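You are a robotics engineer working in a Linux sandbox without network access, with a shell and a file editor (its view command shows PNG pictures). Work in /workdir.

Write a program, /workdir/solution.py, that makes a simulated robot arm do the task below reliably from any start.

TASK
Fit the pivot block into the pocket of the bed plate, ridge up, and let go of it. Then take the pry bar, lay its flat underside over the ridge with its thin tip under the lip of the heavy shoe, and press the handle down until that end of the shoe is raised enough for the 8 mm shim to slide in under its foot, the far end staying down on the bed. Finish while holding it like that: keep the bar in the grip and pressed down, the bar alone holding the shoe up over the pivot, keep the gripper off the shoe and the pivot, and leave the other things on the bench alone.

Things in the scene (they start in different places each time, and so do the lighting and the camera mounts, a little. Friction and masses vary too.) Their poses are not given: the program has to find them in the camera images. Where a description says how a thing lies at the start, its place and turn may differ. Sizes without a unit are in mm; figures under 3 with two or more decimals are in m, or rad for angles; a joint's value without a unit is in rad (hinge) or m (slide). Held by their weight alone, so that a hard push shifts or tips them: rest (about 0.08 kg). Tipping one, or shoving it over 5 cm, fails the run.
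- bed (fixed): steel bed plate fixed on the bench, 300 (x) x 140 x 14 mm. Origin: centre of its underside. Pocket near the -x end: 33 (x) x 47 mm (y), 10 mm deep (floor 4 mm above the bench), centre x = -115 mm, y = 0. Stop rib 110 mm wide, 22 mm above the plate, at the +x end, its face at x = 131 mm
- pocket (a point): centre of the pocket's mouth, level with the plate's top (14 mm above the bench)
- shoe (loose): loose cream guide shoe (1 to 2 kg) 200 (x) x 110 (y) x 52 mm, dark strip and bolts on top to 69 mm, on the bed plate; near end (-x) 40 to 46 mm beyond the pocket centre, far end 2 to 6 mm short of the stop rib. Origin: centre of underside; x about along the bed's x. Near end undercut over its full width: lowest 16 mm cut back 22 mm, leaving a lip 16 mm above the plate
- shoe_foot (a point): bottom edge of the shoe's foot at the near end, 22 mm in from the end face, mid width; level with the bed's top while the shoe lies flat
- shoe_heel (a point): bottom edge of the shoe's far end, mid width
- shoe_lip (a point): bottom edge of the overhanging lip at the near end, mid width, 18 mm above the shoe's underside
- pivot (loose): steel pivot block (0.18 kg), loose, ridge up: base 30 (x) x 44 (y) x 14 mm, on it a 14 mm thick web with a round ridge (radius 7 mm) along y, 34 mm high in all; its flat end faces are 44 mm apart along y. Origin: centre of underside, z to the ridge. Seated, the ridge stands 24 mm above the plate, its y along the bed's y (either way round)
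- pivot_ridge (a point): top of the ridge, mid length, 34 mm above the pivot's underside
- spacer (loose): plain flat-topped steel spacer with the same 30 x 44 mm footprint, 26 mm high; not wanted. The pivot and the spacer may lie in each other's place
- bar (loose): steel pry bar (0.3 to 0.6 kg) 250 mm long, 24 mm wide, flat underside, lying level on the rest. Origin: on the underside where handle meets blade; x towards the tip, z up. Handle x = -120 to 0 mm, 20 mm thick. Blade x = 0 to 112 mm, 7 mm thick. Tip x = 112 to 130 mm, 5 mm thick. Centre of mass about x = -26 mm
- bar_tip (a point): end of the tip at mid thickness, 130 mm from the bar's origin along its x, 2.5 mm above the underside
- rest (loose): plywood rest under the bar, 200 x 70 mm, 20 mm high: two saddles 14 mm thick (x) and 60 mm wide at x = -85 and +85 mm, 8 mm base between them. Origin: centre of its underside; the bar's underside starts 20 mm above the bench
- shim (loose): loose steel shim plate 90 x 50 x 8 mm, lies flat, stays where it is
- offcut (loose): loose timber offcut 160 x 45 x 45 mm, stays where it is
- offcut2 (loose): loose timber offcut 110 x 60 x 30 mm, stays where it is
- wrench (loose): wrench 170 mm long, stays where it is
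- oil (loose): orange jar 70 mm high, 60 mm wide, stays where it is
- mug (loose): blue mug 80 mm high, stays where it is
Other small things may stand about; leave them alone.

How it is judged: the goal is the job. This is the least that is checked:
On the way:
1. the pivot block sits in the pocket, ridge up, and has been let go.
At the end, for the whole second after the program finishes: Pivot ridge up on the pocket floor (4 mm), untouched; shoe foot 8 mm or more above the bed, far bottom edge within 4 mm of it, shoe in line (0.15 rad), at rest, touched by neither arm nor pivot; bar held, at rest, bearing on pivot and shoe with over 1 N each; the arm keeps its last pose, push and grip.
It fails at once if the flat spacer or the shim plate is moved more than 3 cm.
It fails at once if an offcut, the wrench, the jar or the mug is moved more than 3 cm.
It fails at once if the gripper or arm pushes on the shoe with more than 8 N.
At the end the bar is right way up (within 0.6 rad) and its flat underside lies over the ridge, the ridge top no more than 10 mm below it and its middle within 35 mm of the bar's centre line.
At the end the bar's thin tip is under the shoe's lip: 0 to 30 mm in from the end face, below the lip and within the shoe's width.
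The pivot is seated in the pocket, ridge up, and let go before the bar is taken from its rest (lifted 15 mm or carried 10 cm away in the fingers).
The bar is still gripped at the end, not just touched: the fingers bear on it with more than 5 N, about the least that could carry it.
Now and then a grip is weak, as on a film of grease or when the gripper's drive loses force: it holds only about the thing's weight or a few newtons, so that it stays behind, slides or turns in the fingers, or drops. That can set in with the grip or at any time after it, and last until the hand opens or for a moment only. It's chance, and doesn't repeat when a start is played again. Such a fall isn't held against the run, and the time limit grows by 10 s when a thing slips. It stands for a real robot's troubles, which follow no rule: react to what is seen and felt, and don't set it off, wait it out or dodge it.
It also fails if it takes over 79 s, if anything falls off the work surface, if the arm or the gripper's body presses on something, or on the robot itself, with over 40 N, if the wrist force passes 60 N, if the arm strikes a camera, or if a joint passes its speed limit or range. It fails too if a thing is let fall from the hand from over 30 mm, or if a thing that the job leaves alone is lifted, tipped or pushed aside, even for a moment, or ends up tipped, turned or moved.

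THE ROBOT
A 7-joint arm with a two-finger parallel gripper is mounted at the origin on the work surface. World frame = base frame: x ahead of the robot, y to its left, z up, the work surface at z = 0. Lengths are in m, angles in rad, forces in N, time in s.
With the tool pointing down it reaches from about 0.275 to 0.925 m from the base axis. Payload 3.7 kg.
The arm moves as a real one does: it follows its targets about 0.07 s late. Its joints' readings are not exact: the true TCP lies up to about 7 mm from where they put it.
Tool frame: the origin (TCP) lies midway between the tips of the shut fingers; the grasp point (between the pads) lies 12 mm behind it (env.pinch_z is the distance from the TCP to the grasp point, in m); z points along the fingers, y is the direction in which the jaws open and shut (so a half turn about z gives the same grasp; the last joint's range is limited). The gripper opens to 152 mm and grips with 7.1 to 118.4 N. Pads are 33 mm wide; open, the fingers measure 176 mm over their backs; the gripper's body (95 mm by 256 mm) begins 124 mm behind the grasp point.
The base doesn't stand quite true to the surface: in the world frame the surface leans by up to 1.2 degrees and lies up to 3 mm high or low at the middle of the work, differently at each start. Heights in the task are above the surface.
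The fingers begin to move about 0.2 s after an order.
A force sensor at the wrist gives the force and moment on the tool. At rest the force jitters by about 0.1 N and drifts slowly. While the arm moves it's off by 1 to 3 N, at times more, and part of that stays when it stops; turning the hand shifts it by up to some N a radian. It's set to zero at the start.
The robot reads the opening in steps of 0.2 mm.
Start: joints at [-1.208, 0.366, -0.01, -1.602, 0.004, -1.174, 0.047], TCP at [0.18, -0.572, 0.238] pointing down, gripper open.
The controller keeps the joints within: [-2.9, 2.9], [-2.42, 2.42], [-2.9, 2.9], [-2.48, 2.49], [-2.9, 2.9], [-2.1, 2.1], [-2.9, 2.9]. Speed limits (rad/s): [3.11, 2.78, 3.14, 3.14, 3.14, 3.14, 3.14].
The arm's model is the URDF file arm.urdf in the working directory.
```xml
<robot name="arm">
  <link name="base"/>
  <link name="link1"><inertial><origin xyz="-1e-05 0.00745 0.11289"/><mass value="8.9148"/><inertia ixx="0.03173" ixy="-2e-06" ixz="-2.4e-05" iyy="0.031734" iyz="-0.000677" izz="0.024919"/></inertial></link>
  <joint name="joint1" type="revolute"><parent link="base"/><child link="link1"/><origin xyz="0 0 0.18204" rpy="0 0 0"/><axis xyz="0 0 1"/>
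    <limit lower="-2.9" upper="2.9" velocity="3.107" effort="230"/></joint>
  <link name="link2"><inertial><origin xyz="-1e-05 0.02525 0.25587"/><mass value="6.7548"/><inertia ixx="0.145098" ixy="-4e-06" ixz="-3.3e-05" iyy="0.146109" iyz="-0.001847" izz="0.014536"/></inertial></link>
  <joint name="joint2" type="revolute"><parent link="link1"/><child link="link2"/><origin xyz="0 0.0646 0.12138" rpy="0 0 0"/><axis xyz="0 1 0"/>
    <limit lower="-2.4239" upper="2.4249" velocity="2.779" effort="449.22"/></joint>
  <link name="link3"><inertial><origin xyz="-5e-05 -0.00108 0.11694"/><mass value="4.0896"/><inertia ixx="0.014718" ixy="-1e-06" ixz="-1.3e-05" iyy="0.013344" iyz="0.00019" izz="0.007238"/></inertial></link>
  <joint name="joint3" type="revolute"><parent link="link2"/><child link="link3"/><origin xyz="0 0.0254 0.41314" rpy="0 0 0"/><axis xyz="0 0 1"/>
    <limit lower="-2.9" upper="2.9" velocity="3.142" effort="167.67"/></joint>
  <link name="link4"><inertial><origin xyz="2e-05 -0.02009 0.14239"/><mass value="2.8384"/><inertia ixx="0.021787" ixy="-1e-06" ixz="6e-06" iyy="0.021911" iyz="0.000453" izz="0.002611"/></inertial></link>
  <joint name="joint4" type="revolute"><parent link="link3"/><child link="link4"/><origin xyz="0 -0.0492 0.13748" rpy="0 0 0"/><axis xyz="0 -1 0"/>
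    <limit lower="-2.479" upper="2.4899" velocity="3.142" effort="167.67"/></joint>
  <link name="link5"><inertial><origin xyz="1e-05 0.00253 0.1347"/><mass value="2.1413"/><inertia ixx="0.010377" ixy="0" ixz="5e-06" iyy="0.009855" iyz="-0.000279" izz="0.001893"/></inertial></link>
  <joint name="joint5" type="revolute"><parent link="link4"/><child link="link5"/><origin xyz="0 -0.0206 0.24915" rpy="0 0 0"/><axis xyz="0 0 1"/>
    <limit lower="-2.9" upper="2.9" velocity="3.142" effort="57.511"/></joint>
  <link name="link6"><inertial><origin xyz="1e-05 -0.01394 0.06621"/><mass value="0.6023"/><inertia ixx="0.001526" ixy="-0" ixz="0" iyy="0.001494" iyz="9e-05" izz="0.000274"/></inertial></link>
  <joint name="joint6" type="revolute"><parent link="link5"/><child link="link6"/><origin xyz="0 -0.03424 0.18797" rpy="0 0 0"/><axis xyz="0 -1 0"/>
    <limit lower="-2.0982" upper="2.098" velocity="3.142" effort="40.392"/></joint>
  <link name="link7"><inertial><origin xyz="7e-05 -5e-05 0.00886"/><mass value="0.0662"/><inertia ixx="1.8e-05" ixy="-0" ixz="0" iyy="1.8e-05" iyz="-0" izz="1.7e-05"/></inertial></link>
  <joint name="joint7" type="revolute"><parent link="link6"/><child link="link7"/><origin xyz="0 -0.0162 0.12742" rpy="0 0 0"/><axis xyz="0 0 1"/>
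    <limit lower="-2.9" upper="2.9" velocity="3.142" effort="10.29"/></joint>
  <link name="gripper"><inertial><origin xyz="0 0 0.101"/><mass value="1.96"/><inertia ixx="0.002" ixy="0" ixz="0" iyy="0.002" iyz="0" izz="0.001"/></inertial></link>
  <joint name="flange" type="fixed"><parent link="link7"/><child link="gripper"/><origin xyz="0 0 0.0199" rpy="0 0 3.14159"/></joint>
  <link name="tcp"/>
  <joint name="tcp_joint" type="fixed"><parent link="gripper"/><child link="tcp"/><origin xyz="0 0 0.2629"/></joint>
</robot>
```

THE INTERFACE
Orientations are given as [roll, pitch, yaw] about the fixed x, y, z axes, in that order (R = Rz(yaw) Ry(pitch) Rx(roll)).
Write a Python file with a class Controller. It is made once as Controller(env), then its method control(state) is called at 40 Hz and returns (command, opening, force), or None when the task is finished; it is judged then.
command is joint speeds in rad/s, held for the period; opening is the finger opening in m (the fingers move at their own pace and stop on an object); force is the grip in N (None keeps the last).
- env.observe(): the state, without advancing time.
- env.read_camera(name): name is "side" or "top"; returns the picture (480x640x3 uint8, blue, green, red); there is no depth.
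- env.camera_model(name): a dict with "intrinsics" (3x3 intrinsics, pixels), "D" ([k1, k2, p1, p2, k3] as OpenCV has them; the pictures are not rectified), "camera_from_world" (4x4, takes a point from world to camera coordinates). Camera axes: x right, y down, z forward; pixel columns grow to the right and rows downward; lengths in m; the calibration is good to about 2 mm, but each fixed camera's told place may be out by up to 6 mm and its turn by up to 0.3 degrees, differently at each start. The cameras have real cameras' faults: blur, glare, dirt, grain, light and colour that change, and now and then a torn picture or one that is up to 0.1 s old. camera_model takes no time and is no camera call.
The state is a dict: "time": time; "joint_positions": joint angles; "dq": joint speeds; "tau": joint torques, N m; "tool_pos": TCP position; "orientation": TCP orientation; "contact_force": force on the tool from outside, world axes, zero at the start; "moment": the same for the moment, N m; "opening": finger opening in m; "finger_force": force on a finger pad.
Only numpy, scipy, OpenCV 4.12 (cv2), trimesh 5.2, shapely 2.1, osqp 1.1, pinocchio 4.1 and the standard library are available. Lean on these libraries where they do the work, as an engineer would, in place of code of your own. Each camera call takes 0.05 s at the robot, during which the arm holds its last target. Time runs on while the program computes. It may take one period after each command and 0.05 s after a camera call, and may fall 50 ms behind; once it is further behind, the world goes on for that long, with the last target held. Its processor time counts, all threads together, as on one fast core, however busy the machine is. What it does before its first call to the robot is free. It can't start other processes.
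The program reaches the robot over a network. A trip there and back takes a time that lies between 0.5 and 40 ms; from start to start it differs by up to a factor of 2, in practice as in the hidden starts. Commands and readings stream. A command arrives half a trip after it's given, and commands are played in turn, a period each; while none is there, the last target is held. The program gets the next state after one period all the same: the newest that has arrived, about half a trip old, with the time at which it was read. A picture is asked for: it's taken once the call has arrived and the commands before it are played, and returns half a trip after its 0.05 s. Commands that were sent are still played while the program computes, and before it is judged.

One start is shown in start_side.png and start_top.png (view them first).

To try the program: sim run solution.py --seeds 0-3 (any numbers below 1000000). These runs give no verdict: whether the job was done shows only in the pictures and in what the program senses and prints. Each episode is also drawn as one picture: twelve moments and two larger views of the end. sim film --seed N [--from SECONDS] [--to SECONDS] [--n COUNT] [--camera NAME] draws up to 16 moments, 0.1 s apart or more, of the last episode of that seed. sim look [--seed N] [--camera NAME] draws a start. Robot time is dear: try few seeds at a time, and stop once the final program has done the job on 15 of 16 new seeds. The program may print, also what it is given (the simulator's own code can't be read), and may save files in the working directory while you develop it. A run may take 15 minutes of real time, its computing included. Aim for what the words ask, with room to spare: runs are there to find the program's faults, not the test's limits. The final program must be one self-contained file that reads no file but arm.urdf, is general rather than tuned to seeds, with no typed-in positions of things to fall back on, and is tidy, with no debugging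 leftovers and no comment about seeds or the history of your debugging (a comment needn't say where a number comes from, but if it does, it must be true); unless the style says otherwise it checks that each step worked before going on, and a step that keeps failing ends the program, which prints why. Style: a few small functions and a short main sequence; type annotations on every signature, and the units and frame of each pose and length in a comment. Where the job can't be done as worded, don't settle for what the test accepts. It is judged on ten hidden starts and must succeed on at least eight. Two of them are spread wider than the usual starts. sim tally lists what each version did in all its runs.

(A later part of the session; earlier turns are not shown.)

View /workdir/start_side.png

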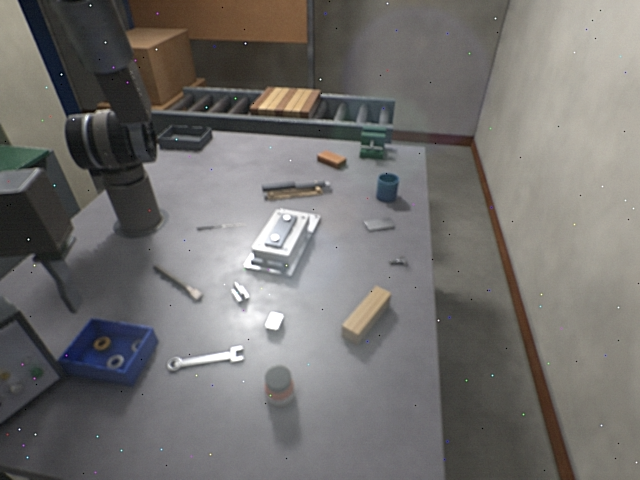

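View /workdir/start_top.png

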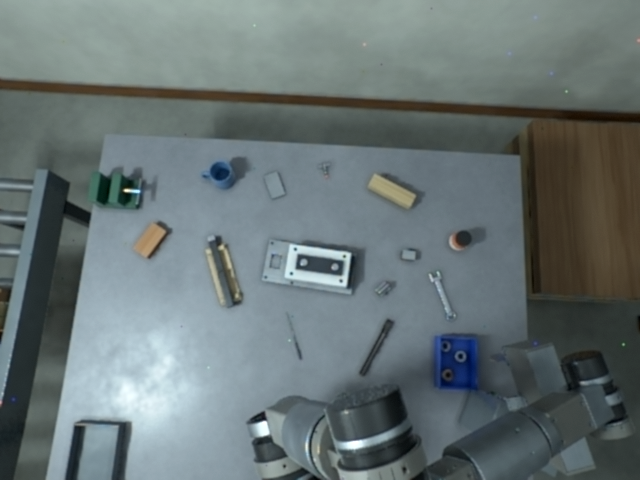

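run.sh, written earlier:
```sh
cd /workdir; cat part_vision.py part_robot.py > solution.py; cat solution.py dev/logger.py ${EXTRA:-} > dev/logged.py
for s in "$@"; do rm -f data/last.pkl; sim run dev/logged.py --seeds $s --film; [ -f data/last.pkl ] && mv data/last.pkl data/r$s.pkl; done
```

```bash
cd /workdir && cat part_vision.py
```

```bash
cd /workdir && cat part_robot.py; cat dev/run.sh dev/logger.py dev/t15.py dev/t11.py dev/com.py; sim tally
```

```text
"""Seat the pivot in the bed's pocket, then lever the shoe up with the pry bar.

The cameras place things to about a centimetre; the rest is found by touch.
Units are m, rad, N and s, and poses are in the world (base) frame, unless a comment says otherwise.
A "spot" is a pose on the bench: [x, y, yaw].
"""
from __future__ import annotations

import copy
from collections.abc import Callable, Generator, Iterable, Sequence
from dataclasses import dataclass
from itertools import product
from typing import Any

import cv2
import numpy as np
import pinocchio as pin
from scipy.optimize import approx_fprime, least_squares

Array = np.ndarray
Pose = pin.SE3
Solid = list[Array]  # convex parts, lowest first; each is (faces, 4 corners, xyz)
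Steps = Generator[tuple[Array, float, float], dict, Any]  # yields commands, is sent states

cv2.setNumThreads(1)
MM = 1e-3
X, Y, Z = np.eye(3)


class StepFailed(Exception):
    """A step did not have the effect it should have."""


def first(items: tuple) -> float:
    """Sort key for (score, ...) tuples."""
    return items[0]


def turn(axis: str, angle: float) -> Pose:
    """Rotation by angle (rad) about the "x", "y" or "z" axis."""
    return Pose(pin.utils.rotate(axis, float(angle)), np.zeros(3))


def shift(x: float = 0.0, y: float = 0.0, z: float = 0.0) -> Pose:
    """Translation (m)."""
    return Pose(np.eye(3), np.array([x, y, z], float))


def pose_of(spot: Array, z: float = 0.0) -> Pose:
    """Upright world pose of a spot at height z (m)."""
    return shift(spot[0], spot[1], z) * turn("z", spot[2])


def yaw_of(pose: Pose) -> float:
    """Heading (rad) of a pose's x axis."""
    return float(np.arctan2(pose.rotation[1, 0], pose.rotation[0, 0]))


def nudged(spot: Array, dx: float = 0.0, dy: float = 0.0, dyaw: float = 0.0) -> Array:
    """The spot moved in its own frame (m, m, rad)."""
    c, s = np.cos(spot[2]), np.sin(spot[2])
    return spot[:3] + [c * dx - s * dy, s * dx + c * dy, dyaw]


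# ---------------------------------------------------------------- shapes (given in mm, own frame)

def prism(profile: Sequence[tuple[float, float]], half_width: float, y: float = 0.0) -> Array:
    """Faces (m) of an x-z profile drawn out along y, anticlockwise seen from outside."""
    a, b = y - half_width, y + half_width
    faces = [[(x0, a, z0), (x1, a, z1), (x1, b, z1), (x0, b, z0)]
             for (x0, z0), (x1, z1) in zip(profile, profile[1:])]
    (x0, z0), (x1, _), z1 = profile[0], profile[-1], max(z for _, z in profile)
    end = [(x0, z0), (x1, z0), (x1, z1), (x0, z1)]
    return np.array(faces + [[(x, a, z) for x, z in end], [(x, b, z) for x, z in end[::-1]]]) * MM


def box(x0: float, x1: float, half_width: float, z0: float, z1: float, y: float = 0.0) -> Array:
    """Faces (m) of a box, without its underside."""
    return prism([(x0, z0), (x0, z1), (x1, z1), (x1, z0)], half_width, y)


def patches(xs: Iterable[float], ys: Iterable[float], half_x: float, half_y: float, z: float) -> Array:
    """Flat rectangles (m) at height z, centred on each x and y."""
    return np.array([box(x - half_x, x + half_x, half_y, z, z, y)[1] for x, y in product(xs, ys)])


def placed(solid: Solid, spot: Array, z: float = 0.0) -> Solid:
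    """The solid in the world frame, its origin at the spot and z (m) above the bench."""
    pose = pose_of(spot, z)
    return [part @ pose.rotation.T + pose.translation for part in solid]


PIVOT = [box(-15, 15, 22, 0, 14), prism([(-7, 14), (-7, 28), (-3, 33), (3, 33), (7, 28), (7, 14)], 22)]
SPACER = [box(-15, 15, 22, 0, 26)]
RAIL = [part * [1, 3, 1] + [0, 0.044, 0] for part in PIVOT]  # a pivot that runs on at one end, as long tools do
NOTHING = [patches([0], [0], 0.1, 0.1, 0)]
BED = [box(-35, 265, 70, 0, 14), box(246, 258, 55, 14, 36)]  # origin under the pocket
SHOE = [box(-100, 100, 55, 14, 66), patches([-80, 80], [-40, 40], 4, 4, 66),  # origin on the bench
        box(-75, 75, 24, 66, 76), patches([-51, 51], [0], 10, 10, 82)]
BED_HOLES = [(-23, -58, 0), (-23, 58, 0)]  # dark bolt holes, mm from the centre of the pocket's mouth
POCKET_RIM = [*product((-15, 15), (-15, 0, 15), [0]), *product((-8, 8), (-22, 22), [0])]  # mm, likewise
PLATE = 0.014  # m, the bed's top above the bench
REST_HEIGHT = 0.020  # m, the bar's underside above the bench

# ---------------------------------------------------------------- vision

CELL = 0.003  # m, cell of the plan view
GRID = np.stack(np.meshgrid(np.arange(0.05, 0.96, CELL), np.arange(-0.75, 0.75, CELL), indexing="ij"), -1)
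REACH = (0.275, 0.925)  # m from the base axis
BLUR = 1.5  # px, width of an edge in the pictures
YELLOW = np.float32([-1, 0.5, 0.5])  # weights of blue, green and red
SHADOW = 0.38  # drop of log brightness in a shadow


class View:
    """A still picture (log brightness, median of several frames) with its camera model."""

    def __init__(self, env: Any, name: str, frames: int = 5) -> None:
        still = np.median([env.read_camera(name) for _ in range(frames)], axis=0)
        self.image = np.log(still + 20).astype(np.float32)
        self.grey = self.image.mean(2)
        self.model = env.camera_model(name)

    def since(self, earlier: View) -> View:
        """This view less an earlier one: only what has changed shows."""
        change = copy.copy(self)
        change.image, change.grey = self.image - earlier.image, self.grey - earlier.grey
        return change

    def project(self, points: Array) -> Array:
        """World points (..., 3) to pixels (..., 2)."""
        extrinsic, k = self.model["camera_from_world"], self.model["intrinsics"]
        k1, k2, p1, p2, k3 = self.model["D"]
        local = points @ extrinsic[:3, :3].T + extrinsic[:3, 3]
        x, y = local[..., 0] / local[..., 2], local[..., 1] / local[..., 2]
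        r = x * x + y * y
        gain = 1 + r * (k1 + r * (k2 + r * k3)) + 2 * p1 * y + 2 * p2 * x
        pixels = [k[0, 0] * (x * gain + p2 * r) + k[0, 2], k[1, 1] * (y * gain + p1 * r) + k[1, 2]]
        return np.stack(pixels, -1).astype(np.float32)

    def sample(self, image: Array, points: Array) -> Array:
        """Values of a picture at world points (rows, columns, 3)."""
        return cv2.remap(image, self.project(points), None, cv2.INTER_CUBIC, borderMode=cv2.BORDER_REPLICATE)

    def read(self, image: Array, spots: Array, marks: Sequence[tuple], z: float = 0.0) -> Array:
        """Values (spots, marks) of a picture at marks given in mm in each spot's frame, raised by z (m)."""
        x, y, up = np.array(marks).T * MM
        flat = spots[:, :1] + 1j * spots[:, 1:2] + (x + 1j * y) * np.exp(1j * spots[:, 2:])
        return self.sample(image, np.dstack([flat.real, flat.imag, np.broadcast_to(up + z, flat.shape)]))

    def plan(self, image: Array, z: float) -> Array:
        """A picture redrawn on GRID, true for things at height z (m)."""
        return self.sample(image, np.dstack([GRID, np.full(GRID.shape[:2], z)]))

    def window(self, solid: Solid, margin: int) -> Array:
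        """Pixels (u, v, 1 by n) within margin (px) of the outline of a solid in the world frame."""
        mask = np.zeros(self.grey.shape, np.uint8)
        corners = self.project(np.concatenate(solid)).reshape(-1, 2).clip(0, np.array(mask.shape[::-1]) - 1)
        hull = cv2.convexHull(corners.round().astype(np.int32))
        cv2.polylines(cv2.fillConvexPoly(mask, hull, 1), [hull], True, 1, 2 * margin)
        u, v = cv2.findNonZero(mask)[:, 0].T
        return np.array([u, v, np.ones_like(u)], np.float32)

    def coverage(self, faces: Array, pixels: Array) -> Array:
        """Share of each pixel that each face (world frame) covers; 0 if it is turned away."""
        quads = self.project(faces)
        edges = np.roll(quads, -1, 1) - quads
        normals = edges[..., ::-1] * np.float32([1, -1]) / (np.linalg.norm(edges, axis=2, keepdims=True) + 1e-6)
        inside = np.tanh(np.dstack([normals, -(normals * quads).sum(2)]) / BLUR @ pixels)
        facing = np.clip(5 * (normals[:, 0, 1] * normals[:, 1, 0] - normals[:, 0, 0] * normals[:, 1, 1]) - 1, 0, 1)
        return np.maximum(inside[:, :2] + inside[:, 2:], 0).prod(1) * facing[:, None] / 4

    def residual(self, solid: Solid, pixels: Array, sun: Array | None) -> Array:
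        """Picture minus a drawing of the solid in which each face has its best-fitting colour.

        sun is the shadow's run along world x and y for each unit of height.
        """
        faces = np.concatenate(solid)
        seen = self.image[pixels[1].astype(int), pixels[0].astype(int)].astype(float)
        layers, clear = [(pixels[:2] - pixels[:2].mean(1, keepdims=True)) / 300, pixels[2:]], 1.0
        for part in np.split(self.coverage(faces, pixels), np.cumsum([len(p) for p in solid])[:-1])[::-1]:
            layers.append(part * clear)
            clear = clear * np.maximum(1 - part.sum(0), 0)
        if sun is not None:
            shade = self.coverage(faces + (faces[..., 2:] - faces[..., 2].min()) * np.r_[sun, -1], pixels).sum(0)
            seen += SHADOW * (np.minimum(shade, 1) * clear)[:, None]
        seen -= seen.mean(0)
        basis, damping = np.vstack(layers).astype(float), 0.03
        colours = np.linalg.solve(basis @ basis.T + damping * np.eye(len(basis)), basis @ seen)
        return np.vstack([seen - basis.T @ colours, colours * damping ** 0.5]).ravel()

    def misfit(self, solid: Solid, pixels: Array, sun: Array | None) -> float:
        """Log of half the squared residual."""
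        return float(np.log(np.sum(self.residual(solid, pixels, sun) ** 2) / 2))

    def fit(self, solid: Solid, starts: Iterable[Array], pixels: Array, sun: Array | None = None,
            z: float = 0.0) -> tuple[Array, float]:
        """Refine the best of the starting spots; return it with the log of its squared misfit."""
        return refine(lambda spot: self.residual(placed(solid, spot, z), pixels, sun), starts, [0.003, 0.003, 0.05])


def refine(residual: Callable[[Array], Array], starts: Iterable[Array], scale: list[float]) -> tuple[Array, float]:
    """Least squares from the best of the starts; return the parameters and the log of the misfit."""
    start = min(starts, key=lambda p: np.sum(residual(p) ** 2))
    result = least_squares(lambda d: residual(start + (d - 1) * scale), np.ones(len(start)),
                           lambda d: approx_fprime(d, lambda e: residual(start + (e - 1) * scale), 0.05),
                           max_nfev=8, xtol=1e-2, ftol=2e-3)
    return start + (result.x - 1) * scale, float(np.log(result.cost))


def around(spot: Array, dxs: Iterable[float], dys: Iterable[float], dyaws: Iterable[float] = (0.0,)) -> Array:
    """Spots on a grid (m, m, rad) in the frame of the given one."""
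    return spot + np.array([*product(dxs, dys, dyaws)]) @ turn("z", spot[2]).rotation.T


def peaks(score: Array, yaw: Array, grid: Array, count: int, apart: float) -> list[tuple[float, Array]]:
    """The best scores within the arm's reach and their spots, at least apart (m) from each other."""
    radius = np.linalg.norm(grid, axis=2)
    score, found = np.where((radius > REACH[0]) & (radius < REACH[1]), score, -np.inf), []
    for _ in range(count):
        best = np.unravel_index(score.argmax(), score.shape)
        found.append((float(score[best]), np.r_[grid[best], yaw[best]]))
        score[np.hypot(grid[..., 0] - grid[best][0], grid[..., 1] - grid[best][1]) < apart] = -np.inf
    return found


def sweep(plan: Array, pattern: Callable[[Callable], Array], count: int, apart: float) -> list[tuple[float, Array]]:
    """Peaks of a pattern's score over the plan, which it reads through at(xs, ys), mm in its own frame."""
    pad, (rows, columns) = 45, plan.shape
    padded, yaws = np.pad(plan, pad, "edge"), np.radians(np.arange(0, 180, 4))

    def at(yaw: float, xs: Sequence[float], ys: Sequence[float]) -> Array:
        offsets = (np.array([*product(xs, ys)]) @ turn("z", -yaw).rotation[:2, :2] * MM / CELL).round().astype(int)
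        values = np.array([padded[i:i + rows:2, j:j + columns:2] for i, j in offsets + pad])
        return values.reshape(len(xs), len(ys), *values.shape[1:])

    scores = np.array([pattern(lambda xs, ys: at(yaw, xs, ys)) for yaw in yaws])
    return peaks(scores.max(0), yaws[scores.argmax(0)], GRID[::2, ::2], count, apart)


def shoe_pattern(at: Callable) -> Array:
    """A bright frame round a dark strip."""
    frame = np.minimum(at([-55, 0, 55], [-42, 42]).min((0, 1)), at([-88, 88], [-15, 15]).min((0, 1)))
    strip = at([-60, -25, 0, 25, 60], [-15, 15]).mean(0).max(0)
    return frame - strip + np.minimum(frame - at([-60, 0, 60], [-85, 85]).mean((0, 1)), 0)


def spacer_pattern(at: Callable) -> Array:
    """A plain, spacer-sized rectangle with a darker outline."""
    face = at([-7, 0, 7], [-13, 0, 13])
    outline = np.concatenate([at([-18, 18], [-12, 0, 12]).mean(1), at([-7, 7], [-25, 25]).mean(0)])
    return face.mean((0, 1)) - (outline.mean(0) + outline.max(0)) / 2 - 2 * face.std((0, 1))


def stripe_pattern(at: Callable) -> Array:
    """A bar-sized stripe that is lower in value than both its sides."""
    values = at(range(-90, 91, 20), [-21, 0, 21])
    halves = values.reshape(2, 5, *values.shape[1:]).mean(1)
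    return (np.minimum(halves[:, 0], halves[:, 2]) - halves[:, 1]).min(0)


def pocket_beside(top: View, shoe: Array) -> tuple[float, Array]:
    """Contrast and spot of the best match for the bed's holes and pocket beyond either end of a shoe."""
    dark = cv2.GaussianBlur(top.grey, (0, 0), 2.0) - cv2.GaussianBlur(top.grey, (0, 0), 0.7)

    def darkest(spots: Array) -> tuple[float, Array]:
        values = top.read(dark, spots, BED_HOLES + POCKET_RIM, PLATE)
        scores = values[:, :2].min(1) + values[:, :2].mean(1) + values[:, 2:].mean(1) / 2
        return scores.max(), spots[scores.argmax()]

    steps = np.linspace(-1, 1, 11)
    ends = [nudged(nudged(shoe, dyaw=flip), -0.143) for flip in (0, np.pi)]
    _, rough = darkest(np.vstack([around(end, steps * 0.008, steps * 0.014, steps * 0.06) for end in ends]))
    return darkest(around(rough, steps * 0.002, steps * 0.002, steps * 0.015))


def find_pocket(top: View) -> tuple[Array, Array]:
    """Spots of the pocket (x towards the shoe) and of the shoe."""
    found = []
    for _, start in sweep(top.plan(top.grey, 0.07), shoe_pattern, 5, 0.1):
        pixels = top.window(placed(SHOE, start), 2)[:, ::2]
        shoe, misfit = top.fit(SHOE, [start], pixels)
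        contrast, pocket = pocket_beside(top, shoe)
        found.append((contrast * (top.misfit(placed(NOTHING, shoe), pixels, None) - misfit), pocket, shoe))
    evidence, pocket, shoe = max(found, key=first)
    if evidence < 0.15:
        raise StepFailed("the bed's pocket is not in the picture")
    return pocket, shoe


def find_sun(top: View, pocket: Array, shoe: Array) -> Array:
    """Run of shadows along world x and y for each unit of height, from the shoe's shadow."""
    solid = placed(BED, pocket) + placed(SHOE, shoe)
    pixels = top.window(solid, 25)[:, ::7]
    starts = [np.array([np.cos(a), np.sin(a)]) for a in np.radians(np.arange(0, 360, 20))]
    return refine(lambda sun: top.residual(solid, pixels, sun), starts, [0.1, 0.1])[0]


def streaks(top: View, count: int) -> list[Array]:
    """Spots of small, free-standing things with parallel lines on them (y along the lines)."""
    plan = top.plan(top.grey, 0.026)
    gx, gy = np.gradient(plan - cv2.GaussianBlur(plan, (0, 0), 1.5))
    radius = np.hypot(*np.mgrid[-15:16, -15:16]) * CELL
    disc, ring = np.exp(-(radius / 0.016) ** 2), 1.0 * (np.abs(radius - 0.038) < 0.007)
    along, across, clutter = [cv2.filter2D(values, -1, kernel / kernel.sum()) for values, kernel in
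                              ((gx * gx - gy * gy, disc), (2 * gx * gy, disc), (np.hypot(gx, gy), ring))]
    score = np.hypot(along, across) ** 0.5 / (clutter + 0.003)
    return [spot for _, spot in peaks(score, np.arctan2(across, along) / 2, GRID, count, 0.04)]


def pivot_outline(top: View, spot: Array, sun: Array, z: float) -> tuple[float, Array]:
    """How much better a pivot standing at height z (m) explains the top view than no thing or a long one; its spot."""
    near = np.linspace(-0.006, 0.006, 3)
    pixels = top.window(placed([box(-20, 20, 24, 0, 34)], spot, z), 4)
    spot, pivot = top.fit(PIVOT, around(spot, near, near), pixels, sun, z)
    rail = min(top.misfit(placed(RAIL, s, z), pixels, sun) for s in around(spot, near / 3, [0], [0, np.pi]))
    return top.misfit(placed(NOTHING, spot, z), pixels, None) + 2 * rail - 3 * pivot, spot


def pivot_evidence(top: View, side: View, spot: Array, sun: Array) -> float:
    """How much better a pivot at the spot explains the side view than no thing, and both views than the spacer."""
    near, wide = np.linspace(-0.006, 0.006, 3), np.linspace(-0.012, 0.012, 5)
    pixels = top.window(placed([box(-17, 17, 23, 0, 34)], spot), 3)
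    block, spacer = top.fit(SPACER, around(spot, near, near, np.radians(range(0, 180, 30))), pixels, sun)
    ridged = spacer - top.misfit(placed(PIVOT, spot), pixels, sun)
    pixels = side.window(placed([box(-22, 22, 28, 0, 36)], spot), 4)
    other, pivot = side.fit(PIVOT, around(spot, wide, wide), pixels, sun)
    ridged += side.fit(SPACER, around(np.r_[other[:2], block[2]], wide, wide), pixels, sun)[1] - pivot
    shading = top.read(top.grey, block[None], [*product(range(-8, 9, 2), range(-14, 15, 4), [26])]).std()
    spacer_like = 6 * max(0.5 - ridged, 0) + 150 * max(0.04 - shading, 0)
    discord = 100 * max(np.linalg.norm((other - spot)[:2]) - 0.015, 0) + 4 * abs(other[2] - spot[2])
    return side.misfit(placed(NOTHING, spot), pixels, None) - pivot + 2 * ridged - spacer_like - discord


def support_height(pocket: Array, spot: Array) -> float:
    """Height (m) above the bench of what is under a spot: shoe, bed plate or bench."""
    x, y, _ = pose_of(pocket).actInv(np.r_[spot[:2], 0])
    if 0.043 < x < 0.243 and abs(y) < 0.055:
        return 0.072
    return PLATE if -0.035 < x < 0.265 and abs(y) < 0.07 else 0.0


def find_pivot(top: View, side: View, pocket: Array, sun: Array) -> Array:
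    """Spot of the pivot, standing ridge up on the bench."""
    bench = cv2.medianBlur((top.image * 40).astype(np.uint8), 101) / np.float32(40)
    foreign = np.abs(top.image - bench).max(2)
    ring = [(42 * np.cos(a), 42 * np.sin(a), 8) for a in np.radians(range(0, 360, 10))]
    outlines = []
    for spot in streaks(top, 50):
        bare = np.mean(top.read(foreign, spot[None], ring) < 0.1)
        if bare > 0.2 and support_height(pocket, spot) == 0:
            evidence, spot = pivot_outline(top, spot, sun, 0.0)
            outlines.append((evidence - 3 * max(0.7 - bare, 0), spot))
    found = [(e + pivot_evidence(top, side, spot, sun), spot) for e, spot in sorted(outlines, key=first)[-7:]]
    evidence, spot = max(found, key=first, default=(0, None))
    if evidence < 1:
        raise StepFailed("the pivot is not in the pictures")
    return spot


def find_pivot_again(top: View, scene: Scene) -> Array:
    """Spot of the pivot after a mishap: where it first stood, or where the picture has changed."""
    change, eye = top.since(scene.top), np.linalg.inv(top.model["camera_from_world"])[:3, 3]
    found = [pivot_outline(top, spot, scene.sun, 0.0) for spot in streaks(top, 50)
             if np.linalg.norm((spot - scene.pivot)[:2]) < 0.04]
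    for spot in streaks(change, 4):
        z = support_height(scene.pocket, spot)
        spot[:2] += (eye[:2] - spot[:2]) * z / eye[2]
        if np.linalg.norm((spot - scene.pivot)[:2]) > 0.03:
            found.append(pivot_outline(change, spot, scene.sun, z))
    evidence, spot = max(found, key=first)
    print('again', [(round(e, 1), s.round(3)) for e, s in found])
    if evidence < 0.7:
        raise StepFailed("the pivot is nowhere to be seen standing upright")
    return spot


def tip_evidence(top: View, side: View, bar: Array, z: float) -> float:
    """How well a bar at this spot and height (m) agrees with a bright tip from above and a thick handle from aside."""
    tip, *beside = top.read(top.grey, bar[None], [(121, 0, 5), (121, -21, 5), (121, 21, 5), (139, 0, 5)], z)[0]
    rows = [(x, 0, up) for up in range(-30, 40, 3) for x in range(-85, -24, 10)]
    handle = side.read(side.grey, bar[None], rows, z).reshape(-1, 7).mean(1).min()
    return 2 * tip - max(beside) - np.median(beside) - handle


def fit_bar(top: View, side: View, shade: Array, z: float) -> Array | None:
    """Spot of the bar, its underside at about z (m), if shade, a top view, shows it lower than its flanks."""
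    contrast, rough = sweep(cv2.GaussianBlur(top.plan(shade, z + 0.01), (0, 0), 1), stripe_pattern, 1, 0.1)[0]
    top.contrast = contrast
    if contrast < 0.1:
        return None
    flanks = [(x, y, 12 if x < 0 else 5) for y in (-19, -5, 19, 5) for x in range(-105, 106, 30)]
    ends = [(x, y, up) for x, up in ((117, 6), (107, 6), (-125, 18), (-115, 18)) for y in (-5, 5)]

    def best(spots: Array) -> Array:
        edges = top.read(shade, spots, flanks, z).reshape(-1, 2, 2, 8)
        tip, blade, bench, handle = top.read(top.grey, spots, ends, z).reshape(-1, 4, 2).mean(2).T
        score = 4 * np.tanh(2 * (edges[:, :, 0] - edges[:, :, 1])).mean((1, 2)) + tip - blade + (bench - handle) / 2
        return spots[score.argmax()]

    steps, spots = np.linspace(-1, 1, 9), []
    for spot in around(rough, [0], [0], [0, np.pi]):
        spot = best(around(spot, np.arange(-0.07, 0.07, 0.004), steps * 0.012, steps * 0.1))
        spots.append(best(around(spot, steps * 0.004, steps * 0.003, steps * 0.025)))
    return max(spots, key=lambda spot: tip_evidence(top, side, spot, z))


def find_bar(top: View, side: View, earlier: View | None = None) -> Pose:
    """World pose of the bar: a grey stripe on its yellow rest, or else a dark one that the earlier top view lacks."""
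    yellow, z = top.image @ YELLOW, REST_HEIGHT
    spot = fit_bar(top, side, 3 * np.maximum(yellow - np.median(top.plan(yellow, 0)), 0), z)
    if spot is None and earlier is not None:
        change, z = top.since(earlier).grey, 0.005
        spot = fit_bar(top, side, np.minimum(change - np.median(change), 0), z)
    if spot is None:
        raise StepFailed("the bar is not in the pictures")
    return pose_of(spot, z)


def footprint(spot: Array, x0: float, x1: float, half_width: float) -> Array:
    """Mask on GRID of a rectangle (m) in the spot's frame."""
    local = (GRID - spot[:2]) @ pose_of(spot).rotation[:2, :2]
    return (local[..., 0] > x0) & (local[..., 0] < x1) & (np.abs(local[..., 1]) < half_width)


def coloured_things(top: View, pocket: Array, bar: Pose) -> Array:
    """Mask on GRID of the tall things, which all are coloured: the mug, the jar and the offcuts."""
    tint = top.plan(top.image[..., 2] - top.image[..., 0], 0.045)
    tint -= np.median(tint)
    rest = footprint(np.r_[bar.translation[:2], yaw_of(bar)], -0.135, 0.135, 0.06)
    mask = ((tint < -0.1) | (tint > 0.17) & ~rest) & ~footprint(pocket, -0.05, 0.28, 0.085)
    solid = cv2.morphologyEx(mask.astype(np.uint8), cv2.MORPH_OPEN, np.ones((3, 3)))
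    return cv2.morphologyEx(solid, cv2.MORPH_CLOSE, np.ones((9, 9))) > 0


def clear_skew(pocket: Array, obstacles: Array) -> float:
    """The least angle (rad) between bar and bed at which the handle comes down clear of a mask of obstacles."""
    def merit(skew: float) -> float:
        local = (GRID[obstacles] - pocket[:2]) @ turn("z", pocket[2] + skew).rotation[:2, :2]
        gaps = np.hypot(*np.maximum(np.abs(local + [0.1, 0]) - [0.1, 0.012], 0).T)
        return gaps.min(initial=0.022) - 0.01 * abs(skew)

    return max(np.radians(np.arange(-28, 29, 4)), key=merit)


def finger_room(spot: Array, obstacles: Array) -> tuple[float, float]:
    """Opening (m) and shift (m along the pivot's x) that leave each finger midway between web and obstacle."""
    x, y = ((GRID[obstacles] - spot[:2]) @ pose_of(spot).rotation[:2, :2]).T
    free = np.array([(sign * x[(np.abs(y) < 0.025) & (sign * x > 0)]).min(initial=1) for sign in (1, -1)])
    ahead, behind = np.clip((free + 0.007 - 0.012) / 2, 0.015, 0.027)  # half a web is 7 mm, a finger 12 mm
    return ahead + behind, (ahead - behind) / 2


def shoe_lift(side: View, scene: Scene) -> float:
    """Height (m) of the shoe's foot above the bed, from how its top has moved in the side view."""
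    top = np.array([[(x, y, 56) for x in range(-215, 10, 3)] for y in range(-60, 61, 3)]) * MM  # from the heel
    heel = pose_of(np.r_[scene.shoe[:2], scene.pocket[2]], PLATE) * shift(0.1)

    def texture(view: View, pose: Pose) -> Array:
        values = view.sample(view.grey, top @ pose.rotation.T + pose.translation)
        values = values - cv2.GaussianBlur(values, (0, 0), 3)
        return values / np.linalg.norm(values)

    before = texture(scene.side, heel)
    moves = product(np.arange(0, 0.025, 0.0005), np.arange(-0.004, 0.0061, 0.002))
    match = [(np.sum(before * texture(side, heel * shift(slide) * turn("y", lift / 0.178))), lift, slide)
             for lift, slide in moves]
    print('lift', np.round(max(match), 4), 'flat', np.round(max(match[:12])[0], 2))
    return max(match)[1]


@dataclass
class Scene:
    """What the first pictures show, in the world frame as the cameras have it."""

    top: View
    side: View
    pocket: Array  # spot, x towards the shoe
    shoe: Array  # spot
    pivot: Array  # spot
    bar: Pose
    sun: Array  # run of shadows along x and y for each unit of height
    obstacles: Array  # mask on GRID of what a lowered finger could hit
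    skew: float  # rad, of the bar to the bed when prying


def survey(env: Any) -> Scene:
    """Find everything in a first pair of pictures."""
    top, side = View(env, "top"), View(env, "side")
    pocket, shoe = find_pocket(top)
    sun = find_sun(top, pocket, shoe)
    pivot, bar = find_pivot(top, side, pocket, sun), find_bar(top, side)
    tall = coloured_things(top, pocket, bar)
    obstacles = tall | footprint(pocket, 0.04, 0.258, 0.06)
    for _, spot in sweep(top.plan(top.grey, 0.026), spacer_pattern, 3, 0.04):
        if np.linalg.norm((spot - pivot)[:2]) > 0.035:
            obstacles |= footprint(spot, -0.016, 0.016, 0.023)
    return Scene(top, side, pocket, shoe, pivot, bar, sun, obstacles, clear_skew(pocket, tall))
```

```text


# ---------------------------------------------------------------- the arm

DT = 0.025  # s, control period
DOWN = turn("x", np.pi)  # the tool pointing down, in an upright frame; the jaws move along y
TRAVEL = 0.125  # m, height at which fingertips and loads clear everything on the bench
TOUCH = 4.0  # N, the force that counts as contact
CREEP = 0.007  # m/s for touching downwards, where the arm is stiff: each mm/s gives up to 6 N
GLIDE = 0.014  # m/s for touching sideways, where the wrist gives


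class Servo:
    """Offsets to the joint targets that make the joints' PID loops overcome friction at once.

    Without them a joint stands still for some millimetres of travel whenever it turns round.
    The constants were fitted to the joint torques of slow moves.
    """

    STIFFNESS = np.array([3400, 6400, 2390, 2400, 820, 573, 400])  # N m/rad
    DAMPING = np.array([290, 464, 118, 112, 18, 15, 2.4])  # N m s/rad
    FRICTION = np.array([17.3, 36.5, 10.0, 13.0, 4.1, 2.45, 0.78])  # N m
    RESET, LAG = 0.25, 0.05  # s: integral time, and lag of the filter on the targets
    FREEZE = 0.3  # rad/s: the integrals stand still while any joint turns faster

    def __init__(self) -> None:
        self.load = np.zeros((6, 7))  # torque against friction as a share of it: the last periods, newest first
        self.filtered, self.owed = np.zeros(7), np.zeros(7)  # offset (rad); torque the integral has yet to take (N m)

    def offset(self, change: Array, speed: Array, torque: Array) -> Array:
        """Offset (rad) for a change of target (rad), given joint speeds (rad/s) and torques less gravity (N m)."""
        surprise = np.clip(torque / self.FRICTION, -1, 1) - self.load[2:5].mean(0)
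        steady = (np.abs(speed) < 0.004) & (np.ptp(self.load, axis=0) < 0.3)
        self.load = np.clip(self.load + 0.5 * steady * surprise, -1, 1)
        load = np.clip(self.load[0] + change / 2e-4, -1, 1)
        self.owed += (load - self.load[0]) * self.FRICTION
        self.load = np.vstack([load, self.load[:-1]])
        last, integral = self.filtered, self.STIFFNESS * DT / self.RESET * (np.abs(speed).max() < self.FREEZE)
        self.filtered = (self.owed + self.DAMPING / DT * last) / (self.DAMPING / DT + self.STIFFNESS + integral)
        self.owed -= integral * self.filtered
        return self.filtered + self.LAG / DT * (self.filtered - last) * 0.8


class Arm:
    """Cartesian moves of a work frame fixed to the tool: the fingertips, or the thing they hold."""

    def __init__(self, state: dict) -> None:
        self.model = pin.buildModelFromUrdf("arm.urdf")
        self.data, self.tcp = self.model.createData(), self.model.getFrameId("tcp")
        self.state, self.q = state, np.array(state["joint_positions"])  # q: joint targets
        self.servo, self.sent = Servo(), self.q  # sent: the targets with the servo's offsets
        self.opening, self.force = state["opening"], 20.0
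        self.tool = DOWN  # pose of the TCP in the work frame
        self.held = None  # m, width of the thing in the grip

    def pose(self, q: Array | None = None) -> Pose:
        """World pose of the work frame at joint angles q, by default the targets."""
        pin.framesForwardKinematics(self.model, self.data, self.q if q is None else q)
        return self.data.oMf[self.tcp] * self.tool.inverse()

    def measured(self) -> Pose:
        """World pose of the work frame by the joint readings."""
        return self.pose(np.array(self.state["joint_positions"]))

    def step(self, goal: Pose | None = None) -> Steps:
        """One period, steering the work frame to the goal or holding still; watches the grip."""
        change = np.zeros(7)
        if goal is not None:
            now, goal = self.pose() * self.tool, goal * self.tool
            error = np.r_[goal.translation - now.translation, pin.log3(goal.rotation @ now.rotation.T)]
            if np.linalg.norm(error[:3]) > 0.06:
                raise StepFailed("the arm cannot reach the pose")
            jacobian = pin.computeFrameJacobian(self.model, self.data, self.q, self.tcp, pin.LOCAL_WORLD_ALIGNED)
            jacobian[:, 2] = 0  # joint 3 stays put, which keeps the elbow up
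            change = np.linalg.lstsq(jacobian, error, rcond=1e-3)[0]
            change /= max(1.0, np.max(np.abs(change) / (0.7 * DT * self.model.velocityLimit)))
        if np.any(np.abs(self.q + change) > self.model.upperPositionLimit - 0.04):
            raise StepFailed("a joint would pass its range")
        self.q = self.q + change
        torque = self.state["tau"] - pin.computeGeneralizedGravity(self.model, self.data, self.q)
        last, self.sent = self.sent, self.q + self.servo.offset(change, self.state["dq"], torque)
        self.state = yield (self.sent - last) / DT, self.opening, self.force
        if self.held is not None and (abs(self.state["opening"] - self.held) > 0.003
                                      or self.state["finger_force"] < 0.4 * self.force):
            self.held = None
            raise StepFailed("the grip gave way")

    def wait(self, duration: float) -> Steps:
        """Hold still (s); return the mean force (N, world axes) over the last 0.1 s."""
        forces = []
        for _ in range(round(duration / DT)):
            yield from self.step()
            forces.append(self.state["contact_force"])
        return np.mean(forces[-4:], axis=0)

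    def move(self, goal: Pose, speed: float = 0.45) -> Steps:
        """Straight, smooth move to a world pose at a mean speed (m/s) of at most the one given."""
        start = self.pose()
        run, spin = goal.translation - start.translation, pin.log3(start.rotation.T @ goal.rotation)
        swing = np.angle(complex(*goal.translation[:2]) / complex(*start.translation[:2]))
        if abs(spin[2]) > 1 and abs(self.q[6] + swing - spin[2]) > 2.8:  # the last joint has to go the long way
            spin *= 1 - 2 * np.pi / np.linalg.norm(spin)
        length, angle = np.linalg.norm(run), np.linalg.norm(spin)
        duration = max(length / speed, 2.1 * length ** 0.5, angle / 1.0, 1.2 * angle ** 0.5, 0.15)
        for t in np.linspace(0, 1, round(duration / DT) + 1)[1:]:
            s = t ** 3 * (10 - 15 * t + 6 * t * t)
            yield from self.step(Pose(start.rotation @ pin.exp3(s * spin), start.translation + s * run))
        yield from self.step(goal)

    def travel(self, goal: Pose) -> Steps:
        """Rise to the travel height, cross over to above the world pose and come down to it."""
        start = self.pose()
        yield from self.move(shift(z=max(TRAVEL - start.translation[2], 0)) * start)
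        yield from self.move(shift(z=max(TRAVEL - goal.translation[2], 0)) * goal)
        yield from self.move(goal)

    def probe(self, direction: Array, reach: float, speed: float = CREEP, feel: Array | None = None) -> Steps:
        """Advance along a world direction by up to reach (m), at speed (m/s), until something resists.

        Returns the measured world pose of the work frame at the contact, and eases off; None if nothing is met.
        feel is the direction of the expected force; by default it opposes the motion.
        """
        feel = -direction if feel is None else feel
        start, bias = self.pose(), (yield from self.wait(0.25))
        trim = np.zeros(3)  # m, holds the joint readings on the line
        for gone in np.arange(0, reach + 4 * speed * DT, speed * DT):
            yield from self.step(shift(*direction * min(gone, reach) + trim) * start)
            force, stray = self.state["contact_force"] - bias, self.measured().translation - start.translation
            if force @ feel > TOUCH or np.linalg.norm(force) > 3 * TOUCH:
                contact = self.measured()
                yield from self.step(shift(*direction * (stray @ direction - 0.001) + trim) * start)
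                return contact
            trim -= 0.05 * (stray - direction * (stray @ direction))
        return None

    def fingers(self, opening: float, force: float = 20.0) -> Steps:
        """Order an opening (m) and grip (N), wait until the fingers stop, and return the opening."""
        self.held, self.opening, self.force = None, opening, force
        readings = []
        while len(readings) < 12 or np.ptp(readings[-4:]) > 0.0003 and len(readings) < 120:
            yield from self.step()
            readings.append(self.state["opening"])
        return readings[-1]

    def grip(self, width: float, force: float) -> Steps:
        """Close on a thing of the given width (m) with the given force (N), and check that it is there."""
        opening = yield from self.fingers(0.0, force)
        if abs(opening - width) > 0.002:
            raise StepFailed(f"the fingers closed to {opening / MM:.1f} mm, not {width / MM:.0f} mm")
        self.held = opening


# ---------------------------------------------------------------- the job

TILT = np.radians(13)  # of the pivot about both level axes while its corner feels for the pocket


def required(contact: Pose | None, what: str) -> Pose:
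    """The contact pose of a probe that had to find something."""
    if contact is None:
        raise StepFailed(f"did not feel {what}")
    return contact


def hand_for(uses: list[Pose], tool: Pose) -> Pose:
    """The tool pose in the work frame, or its half turn: whichever keeps the wrist further from its stops."""
    def wrist(option: Pose) -> float:
        poses = [use * option for use in uses]
        return max(abs(np.angle(complex(*p.translation[:2]) / complex(*p.rotation[:2, 0]))) for p in poses)

    return min((tool, tool * turn("z", np.pi)), key=wrist)


def take_pivot(arm: Arm, spot: Array, pocket: Array) -> Steps:
    """Grip the pivot across its web, just above the ledges; the work frame becomes the pivot's own."""
    at = min((pose_of(spot), pose_of(nudged(spot, dyaw=np.pi))), key=lambda p: -p.rotation[:, 0] @ pose_of(pocket).rotation[:, 0])
    arm.tool = hand_for([at, pose_of(pocket)], shift(z=0.016) * turn("z", np.pi / 2) * DOWN)
    arm.opening = 0.054
    yield from arm.travel(shift(z=0.012) * at)
    while (yield from arm.fingers(0.0, 12.0)) < 0.008:
        if arm.pose().translation[2] < 0:
            raise StepFailed("the pivot is not between the fingers")
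        yield from arm.fingers(0.054)
        yield from arm.move(shift(z=-0.007) * arm.pose())
    print('centre', arm.state['opening'])
    yield from arm.fingers(0.019)
    ledge = required((yield from arm.probe(-Z, 0.026)), "the pivot's ledges")
    yield from arm.move(shift(z=ledge.translation[2] + 0.002 - arm.pose().translation[2]) * arm.pose())
    print('ledge', ledge.translation, at.translation)
    yield from arm.grip(0.014, 90.0)
    return ledge.translation[2] + 0.002


def feel_pocket(arm: Arm, bed: Pose, side: float) -> Steps:
    """Dip a corner of the held pivot into the pocket and touch two walls.

    bed is the rough world pose of the pocket's mouth; the hand leans away from the shoe and to the
    side (+1 or -1 along the bed's y). Returns the pose at which the pivot's underside lies in the mouth.
    """
    corner = shift(-0.015, 0.022 * side)  # in the pivot's frame
    tilted = turn("y", -TILT) * turn("x", -TILT * side) * corner.inverse()

    def corner_at(point: Array) -> Pose:
        return bed * shift(*point * [1, side, 1]) * tilted

    def corner_of(pose: Pose) -> Array:
        return bed.actInv((pose * corner).translation) * [1, side, 1]

    yield from arm.travel(corner_at(np.array([-0.012, 0.046, 0.012])))
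    plate = corner_of(required((yield from arm.probe(-Z, 0.026)), "the bed"))[2]
    for x, y in ((-0.004, 0.004), (0.006, -0.008), (-0.012, 0.014)):
        yield from arm.move(corner_at(np.r_[corner_of(arm.pose())[:2], plate + 0.004]))
        yield from arm.move(corner_at(np.array([x, y, plate + 0.004])))
        yield from arm.probe(-Z, 0.008)
        print('plate', plate, 'dip', corner_of(arm.pose()))
        if corner_of(arm.pose())[2] < plate - 0.0012:
            break
    else:
        raise StepFailed("did not feel the pocket")
    end = corner_of(required((yield from arm.probe(-bed.rotation[:, 0], 0.032, GLIDE)), "the pocket's end"))
    yield from arm.move(corner_at(np.r_[end[0] + 0.004, end[1], plate - 0.003]))
    wall = corner_of(required((yield from arm.probe(side * bed.rotation[:, 1], 0.045, GLIDE)), "the pocket's side"))
    yield from arm.move(corner_at(np.r_[wall[0], wall[1] - 0.003, plate + 0.005]))
    print('walls', end, wall)
    x = end[0] - (plate - end[2]) * np.tan(TILT)  # the pivot's sides overhang its corner at the rim
    y = wall[1] + (plate - wall[2]) * np.tan(TILT)
    return bed * shift(x + 0.0165, side * (y - 0.0235), plate)


def seat_pivot(arm: Arm, mouth: Pose, side: float) -> Steps:
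    """Lower the pivot to the pocket's floor and let go; returns the world pose of its underside."""
    for x, y in ((0, 0), (0.0015, 0), (-0.0015, 0), (0, 0.0015), (0, -0.0015)):
        yield from arm.move(mouth * shift(x, y, 0.006))
        floor = required((yield from arm.probe(-Z, 0.022)), "the pocket's floor")
        depth = (mouth.translation - floor.translation)[2]
        print('seat', depth, mouth.actInv(floor.translation))
        if depth > 0.006:
            yield from arm.fingers(0.024)
            # A pivot held off centre along its ridge touched the plate with its corner that much higher or lower.
            return floor * shift(y=side * (depth - 0.010) / np.sin(TILT))
        yield from arm.move(shift(z=0.003) * floor)
    raise StepFailed("the pivot does not go into the pocket")


def take_bar(arm: Arm, bar: Pose, use: Pose) -> Steps:
    """Grip the bar's handle at the balance point; the work frame becomes the bar's own."""
    arm.tool = hand_for([bar, use], shift(x=-0.030, z=-0.003) * DOWN)
    start = arm.pose()
    yield from arm.move(shift(z=0.04) * start)
    arm.opening = 0.050
    yield from arm.travel(shift(z=0.002) * bar)
    base = required((yield from arm.probe(-Z, 0.034)), "the rest")
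    yield from arm.move(shift(z=0.008) * arm.pose())
    print('rest', base.translation, bar.translation)
    yield from arm.fingers(0.0, 15.0)
    yield from arm.grip(0.024, 110.0)


def lever(axis: Pose, slope: float, skew: float, reach: float, gap: float = 0.0) -> Pose:
    """World pose of the bar on the ridge whose axis has the given world pose.

    slope (rad) lowers the tip, skew (rad) turns the bar on the ridge, reach (m) is how far the tip's
    leading corner lies beyond the line of contact, and gap (m) is the air under the bar.
    """
    length = (reach - 0.012 * abs(np.sin(skew))) / np.cos(skew)
    return axis * turn("y", slope) * shift(z=0.007 + gap) * turn("z", skew) * shift(x=length - 0.130)


def pry(arm: Arm, seat: Pose, skew: float) -> Steps:
    """Lay the bar on the ridge, slide its tip under the lip and press the handle down."""
    axis, steep = seat * shift(z=0.027), np.radians(24)
    yield from arm.travel(lever(axis, steep, skew, 0.028, 0.010))
    normal = (axis * turn("y", steep)).rotation[:, 2]
    down = (axis * turn("y", steep)).rotation[:, 0]
    touch = required((yield from arm.probe(-normal, 0.020, 0.008)), "the ridge")
    gap = (touch.translation - lever(axis, steep, skew, 0.028).translation) @ normal
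    print('gap', gap)
    axis = shift(z=gap / normal[2]) * axis
    yield from arm.move(shift(*0.001 * normal) * touch)
    heading = arm.pose().rotation[:, 0]
    start = arm.pose()
    end = yield from arm.probe(heading, 0.045, GLIDE, Z)
    print('tip', end is None, (arm.pose().translation - start.translation) @ down + 0.028)
    reach = (arm.pose().translation - lever(axis, steep, skew, 0).translation) @ down - 0.006
    yield from arm.move(lever(axis, steep, skew, reach, 0.0005))
    bias = yield from arm.wait(0.25)
    gap, flat = 0.0005, np.radians(-1)
    for slope in np.interp(np.arange(0, 4.6, DT), [0, 0.4, 4.2], [steep, steep, flat]):
        push = (arm.state["contact_force"] - bias)[2]
        gap += np.clip((push - 5.5) * 0.0003, -0.003, 0.005) * DT
        yield from arm.step(lever(axis, slope, skew, reach + 0.007 * (steep - slope), gap))
    for _ in range(60):
        if (arm.state["contact_force"] - bias)[2] > 7:
            break
        yield from arm.step(shift(z=-0.002 * DT) * arm.pose())
    print('end', gap, (yield from arm.wait(0.3)) - bias, (yield from arm.wait(1.2)) - bias, arm.state['moment'], axis.actInv(arm.measured()*shift(x=.13)).translation)


def job(env: Any, arm: Arm) -> Steps:
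    """The whole task."""
    top, side = View(env, "top"), View(env, "side")
    pocket, shoe = find_pocket(top)
    sun = find_sun(top, pocket, shoe)
    pivot, bar = find_pivot(top, side, pocket, sun), find_bar(top, side)
    skew = clear_skew(pocket, tall_things(top, bar))
    yield from arm.move(shift(z=0.05) * arm.pose())
    bench = yield from take_pivot(arm, pivot, pocket)
    bed = pose_of(pocket, 0.014 + bench / 2)
    outwards = np.copysign(1, bed.rotation[:, 1] @ bed.translation)
    mouth = yield from feel_pocket(arm, bed, outwards)
    seat = yield from seat_pivot(arm, mouth, outwards)
    offset = seat.translation - pose_of(pocket, 0.004).translation
    print('offset', offset, 't', arm.state['time'])
    yield from take_bar(arm, shift(*offset) * pose_of(bar, REST_HEIGHT), seat)
    yield from pry(arm, seat, skew)


class Controller:
    """Runs the job, one command a period."""

    def __init__(self, env: Any) -> None:
        self.env, self.steps = env, None

    def control(self, state: dict) -> tuple[Array, float, float] | None:
        """Joint speeds (rad/s), opening (m) and grip (N), or None at the end."""
        try:
            if self.steps is None:
                self.steps = job(self.env, Arm(state))
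                return next(self.steps)
            return self.steps.send(state)
        except StepFailed as failure:
            print(f"Stopped: {failure}.")
        except StopIteration:
            pass
        return None
cd /workdir; cat part_vision.py part_robot.py > solution.py; cat solution.py dev/logger.py ${EXTRA:-} > dev/logged.py
for s in "$@"; do rm -f data/last.pkl; sim run dev/logged.py --seeds $s --film; [ -f data/last.pkl ] && mv data/last.pkl data/r$s.pkl; done


import pickle as _pk, sys as _sys
_Base = Controller
_F = open('/workdir/data/last.pkl','wb')
class _Env:
    def __init__(s, e): s.e=e; s.d={'top':[],'side':[]}
    def read_camera(s, n):
        im=s.e.read_camera(n); _pk.dump((n,im),_F); _pk.dump((n+'_m',s.e.camera_model(n)),_F); return im
    def __getattr__(s, k): return getattr(s.e,k)
class Controller(_Base):
    def __init__(s, env):
        np.set_printoptions(precision=4, suppress=True, linewidth=200, legacy='1.25')
        super().__init__(_Env(env)); s.log=[]
    def control(s, st):
        r=None
        try:
            r=super().control(st); return r
        finally:
            g=s.steps; names=[]; arm=None
            while g is not None and getattr(g,'gi_frame',None) is not None:
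                names.append(f'{g.gi_code.co_name}:{g.gi_frame.f_lineno}'); last=g; g=g.gi_yieldfrom
            if names: arm=last.gi_frame.f_locals.get('self')
            _pk.dump(('log',(st,names,None if r is None else r[1:],None if arm is None else arm.q.copy())),_F); _F.flush()
from t11 import *
def one(s):
    d=load(s);t=time.process_time();S=survey(Env(d));t=time.process_time()-t
    sp=sweep(S.top.plan(S.top.grey,.026),spacer_pattern,3,.04)
    im=(np.exp(S.top.plan(S.top.image,.03))-20).clip(0,255).astype(np.uint8);im[S.obstacles,2]=255
    o,b=finger_room(S.pivot,S.obstacles)
    pl=lambda q:cv2.polylines(im,[((q[:,:2]-GRID[0,0])/CELL)[:,::-1].round().astype(np.int32)],True,(0,255,0))
    pl(placed([box(-200,55,12,0,0)],nudged(S.pocket,dyaw=S.skew))[0][1])
    pl(placed([box(-o*500-12,o*500+12,16.5,0,0)],nudged(S.pivot,b))[0][1])
    im=im[::-1,::-1][20:230,70:430].copy();cv2.putText(im,str(s),(3,14),0,.5,(0,255,255))
    ok='' if s not in LAB else [int(np.linalg.norm(lab(s,d)[1][:2]-q[:2])<.015) for _,q in sp]
    return im,(s,round(t,1),round(S.top.contrast,2),round(np.degrees(S.skew)),round(o*1e3),ok,[round(e,2) for e,_ in sp])
if __name__=='__main__':
    R=Pool(4).map(one,SEEDS);T=[r[0] for r in R]
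    for i in range(0,48,2):print(R[i][1],R[i+1][1])
    T+=[0*T[0]]*2
    cv2.imwrite('pics/a.png',np.vstack([np.hstack(T[i:i+5]) for i in range(0,50,5)])[:1990])
import sys,time;sys.path.insert(0,'/workdir')
from com import *
from part_vision import *
from multiprocessing import Pool
class Env:
    def __init__(s,d):s.d=d;s.i=0
    def read_camera(s,n):s.i+=1;return s.d[n][s.i%5]
    def camera_model(s,n):return s.d[n+'_m']
SEEDS=sorted(int(f[-7:-4]) for f in glob.glob('/workdir/data/s*.pkl'))
def one(s):
    d=load(s);e=Env(d);top,side=View(e,'top'),View(e,'side')
    po,sh=find_pocket(top);sun=find_sun(top,po,sh);t=time.process_time();n,c=find_pivot(top,side,po,sun)
    return s,n,c,time.process_time()-t,po,find_bar(top,side)
if __name__=='__main__':
    pickle.dump(Pool(4).map(one,SEEDS),open('dev/c.pkl','wb'))
import pickle,glob,cv2,numpy as np
# rough hand labels (montage pixels): pivot, spacer
LAB={0:((455,186),(414,217)),1:((1060,254),(1066,169)),2:((1669,168),(1685,231)),3:((408,578),(440,638)),4:((1039,626),(1069,581)),5:((1666,586),(1690,638)),
6:((387,1018),(432,1057)),7:((1036,1051),(1089,1003)),8:((1645,972),(1702,1073)),9:((419,1385),(459,1450)),10:((1070,1420),(1048,1395)),11:((1731,1505),(1717,1391)),
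12:((423,227),(434,166)),13:((1066,209),(1056,164)),14:((1726,210),(1673,165)),15:((445,643),(424,582)),16:((1078,656),(1059,604)),17:((1712,675),(1746,544)),
18:((427,1052),(428,966)),19:((1022,1097),(1077,1006)),20:((1666,1017),(1702,1049)),22:((495,1454),(442,1391)),23:((1107,1425),(1075,1377)),24:((1683,1423),(1691,1461))}
def load(s): return pickle.load(open(f'/workdir/data/s{s:03d}.pkl','rb'))
def proj(m,P):
    T=m['camera_from_world'];return cv2.projectPoints(np.array(P,float).reshape(-1,3),cv2.Rodrigues(T[:3,:3])[0],T[:3,3],m['intrinsics'],m['D'])[0][:,0]
def back(m,uv,z):
    T=np.linalg.inv(m['camera_from_world']);r=T[:3,:3]@np.r_[cv2.undistortPoints(np.array([[uv]],float),m['intrinsics'],m['D'])[0,0],1]
    return T[:3,3]+r*(z-T[2,3])/r[2]
def lab(s,d): return [back(d['top_m'],(120+(X%630)/1.5,130+(Y%405)/1.5),.022) for X,Y in LAB[s]]
def run(s):
    d={'top':[],'side':[],'log':[]}
    with open(f'/workdir/data/r{s}.pkl','rb') as f:
        while True:
            try:k,v=pickle.load(f)
            except Exception:return d
            if k.endswith('_m'):d[k]=v
            else:d[k].append(v)
version 1, dev/grab.py: 2 runs, on seeds 0-1; peak wrist force 0 N, highest fall 0 mm, largest shift of a thing to be left alone 0 mm
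version 2, dev/grab.py: 46 runs, on seeds 2-20,22-24,100-123; peak wrist force 0 N, highest fall 0 mm, largest shift of a thing to be left alone 0 mm
version 3, dev/logged.py: 1 runs, on seeds 1; peak wrist force 60 N, highest fall 0 mm, largest shift of a thing to be left alone 0 mm
version 4, dev/logged.py: 1 runs, on seeds 1; peak wrist force 60 N, highest fall 0 mm, largest shift of a thing to be left alone 0 mm
version 5, dev/logged.py: 1 runs, on seeds 1; peak wrist force 30 N, highest fall 0 mm, largest shift of a thing to be left alone 0 mm
version 6, dev/logged.py: 2 runs, on seeds 2-3; peak wrist force 4 N, highest fall 0 mm, largest shift of a thing to be left alone 0 mm
version 7, dev/logged.py: 1 runs, on seeds 1; peak wrist force 4 N, highest fall 0 mm, largest shift of a thing to be left alone 0 mm
version 8, dev/logged.py: 1 runs, on seeds 1; peak wrist force 8 N, highest fall 0 mm, largest shift of a thing to be left alone 0 mm
version 9, dev/logged.py: 1 runs, on seeds 1; peak wrist force 14 N, highest fall 0 mm, largest shift of a thing to be left alone 0 mm
version 10, dev/logged.py: 4 runs, on seeds 0,2-4; peak wrist force 13 N, highest fall 0 mm, largest shift of a thing to be left alone 1 mm
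The program as it stands hasn't run.
```

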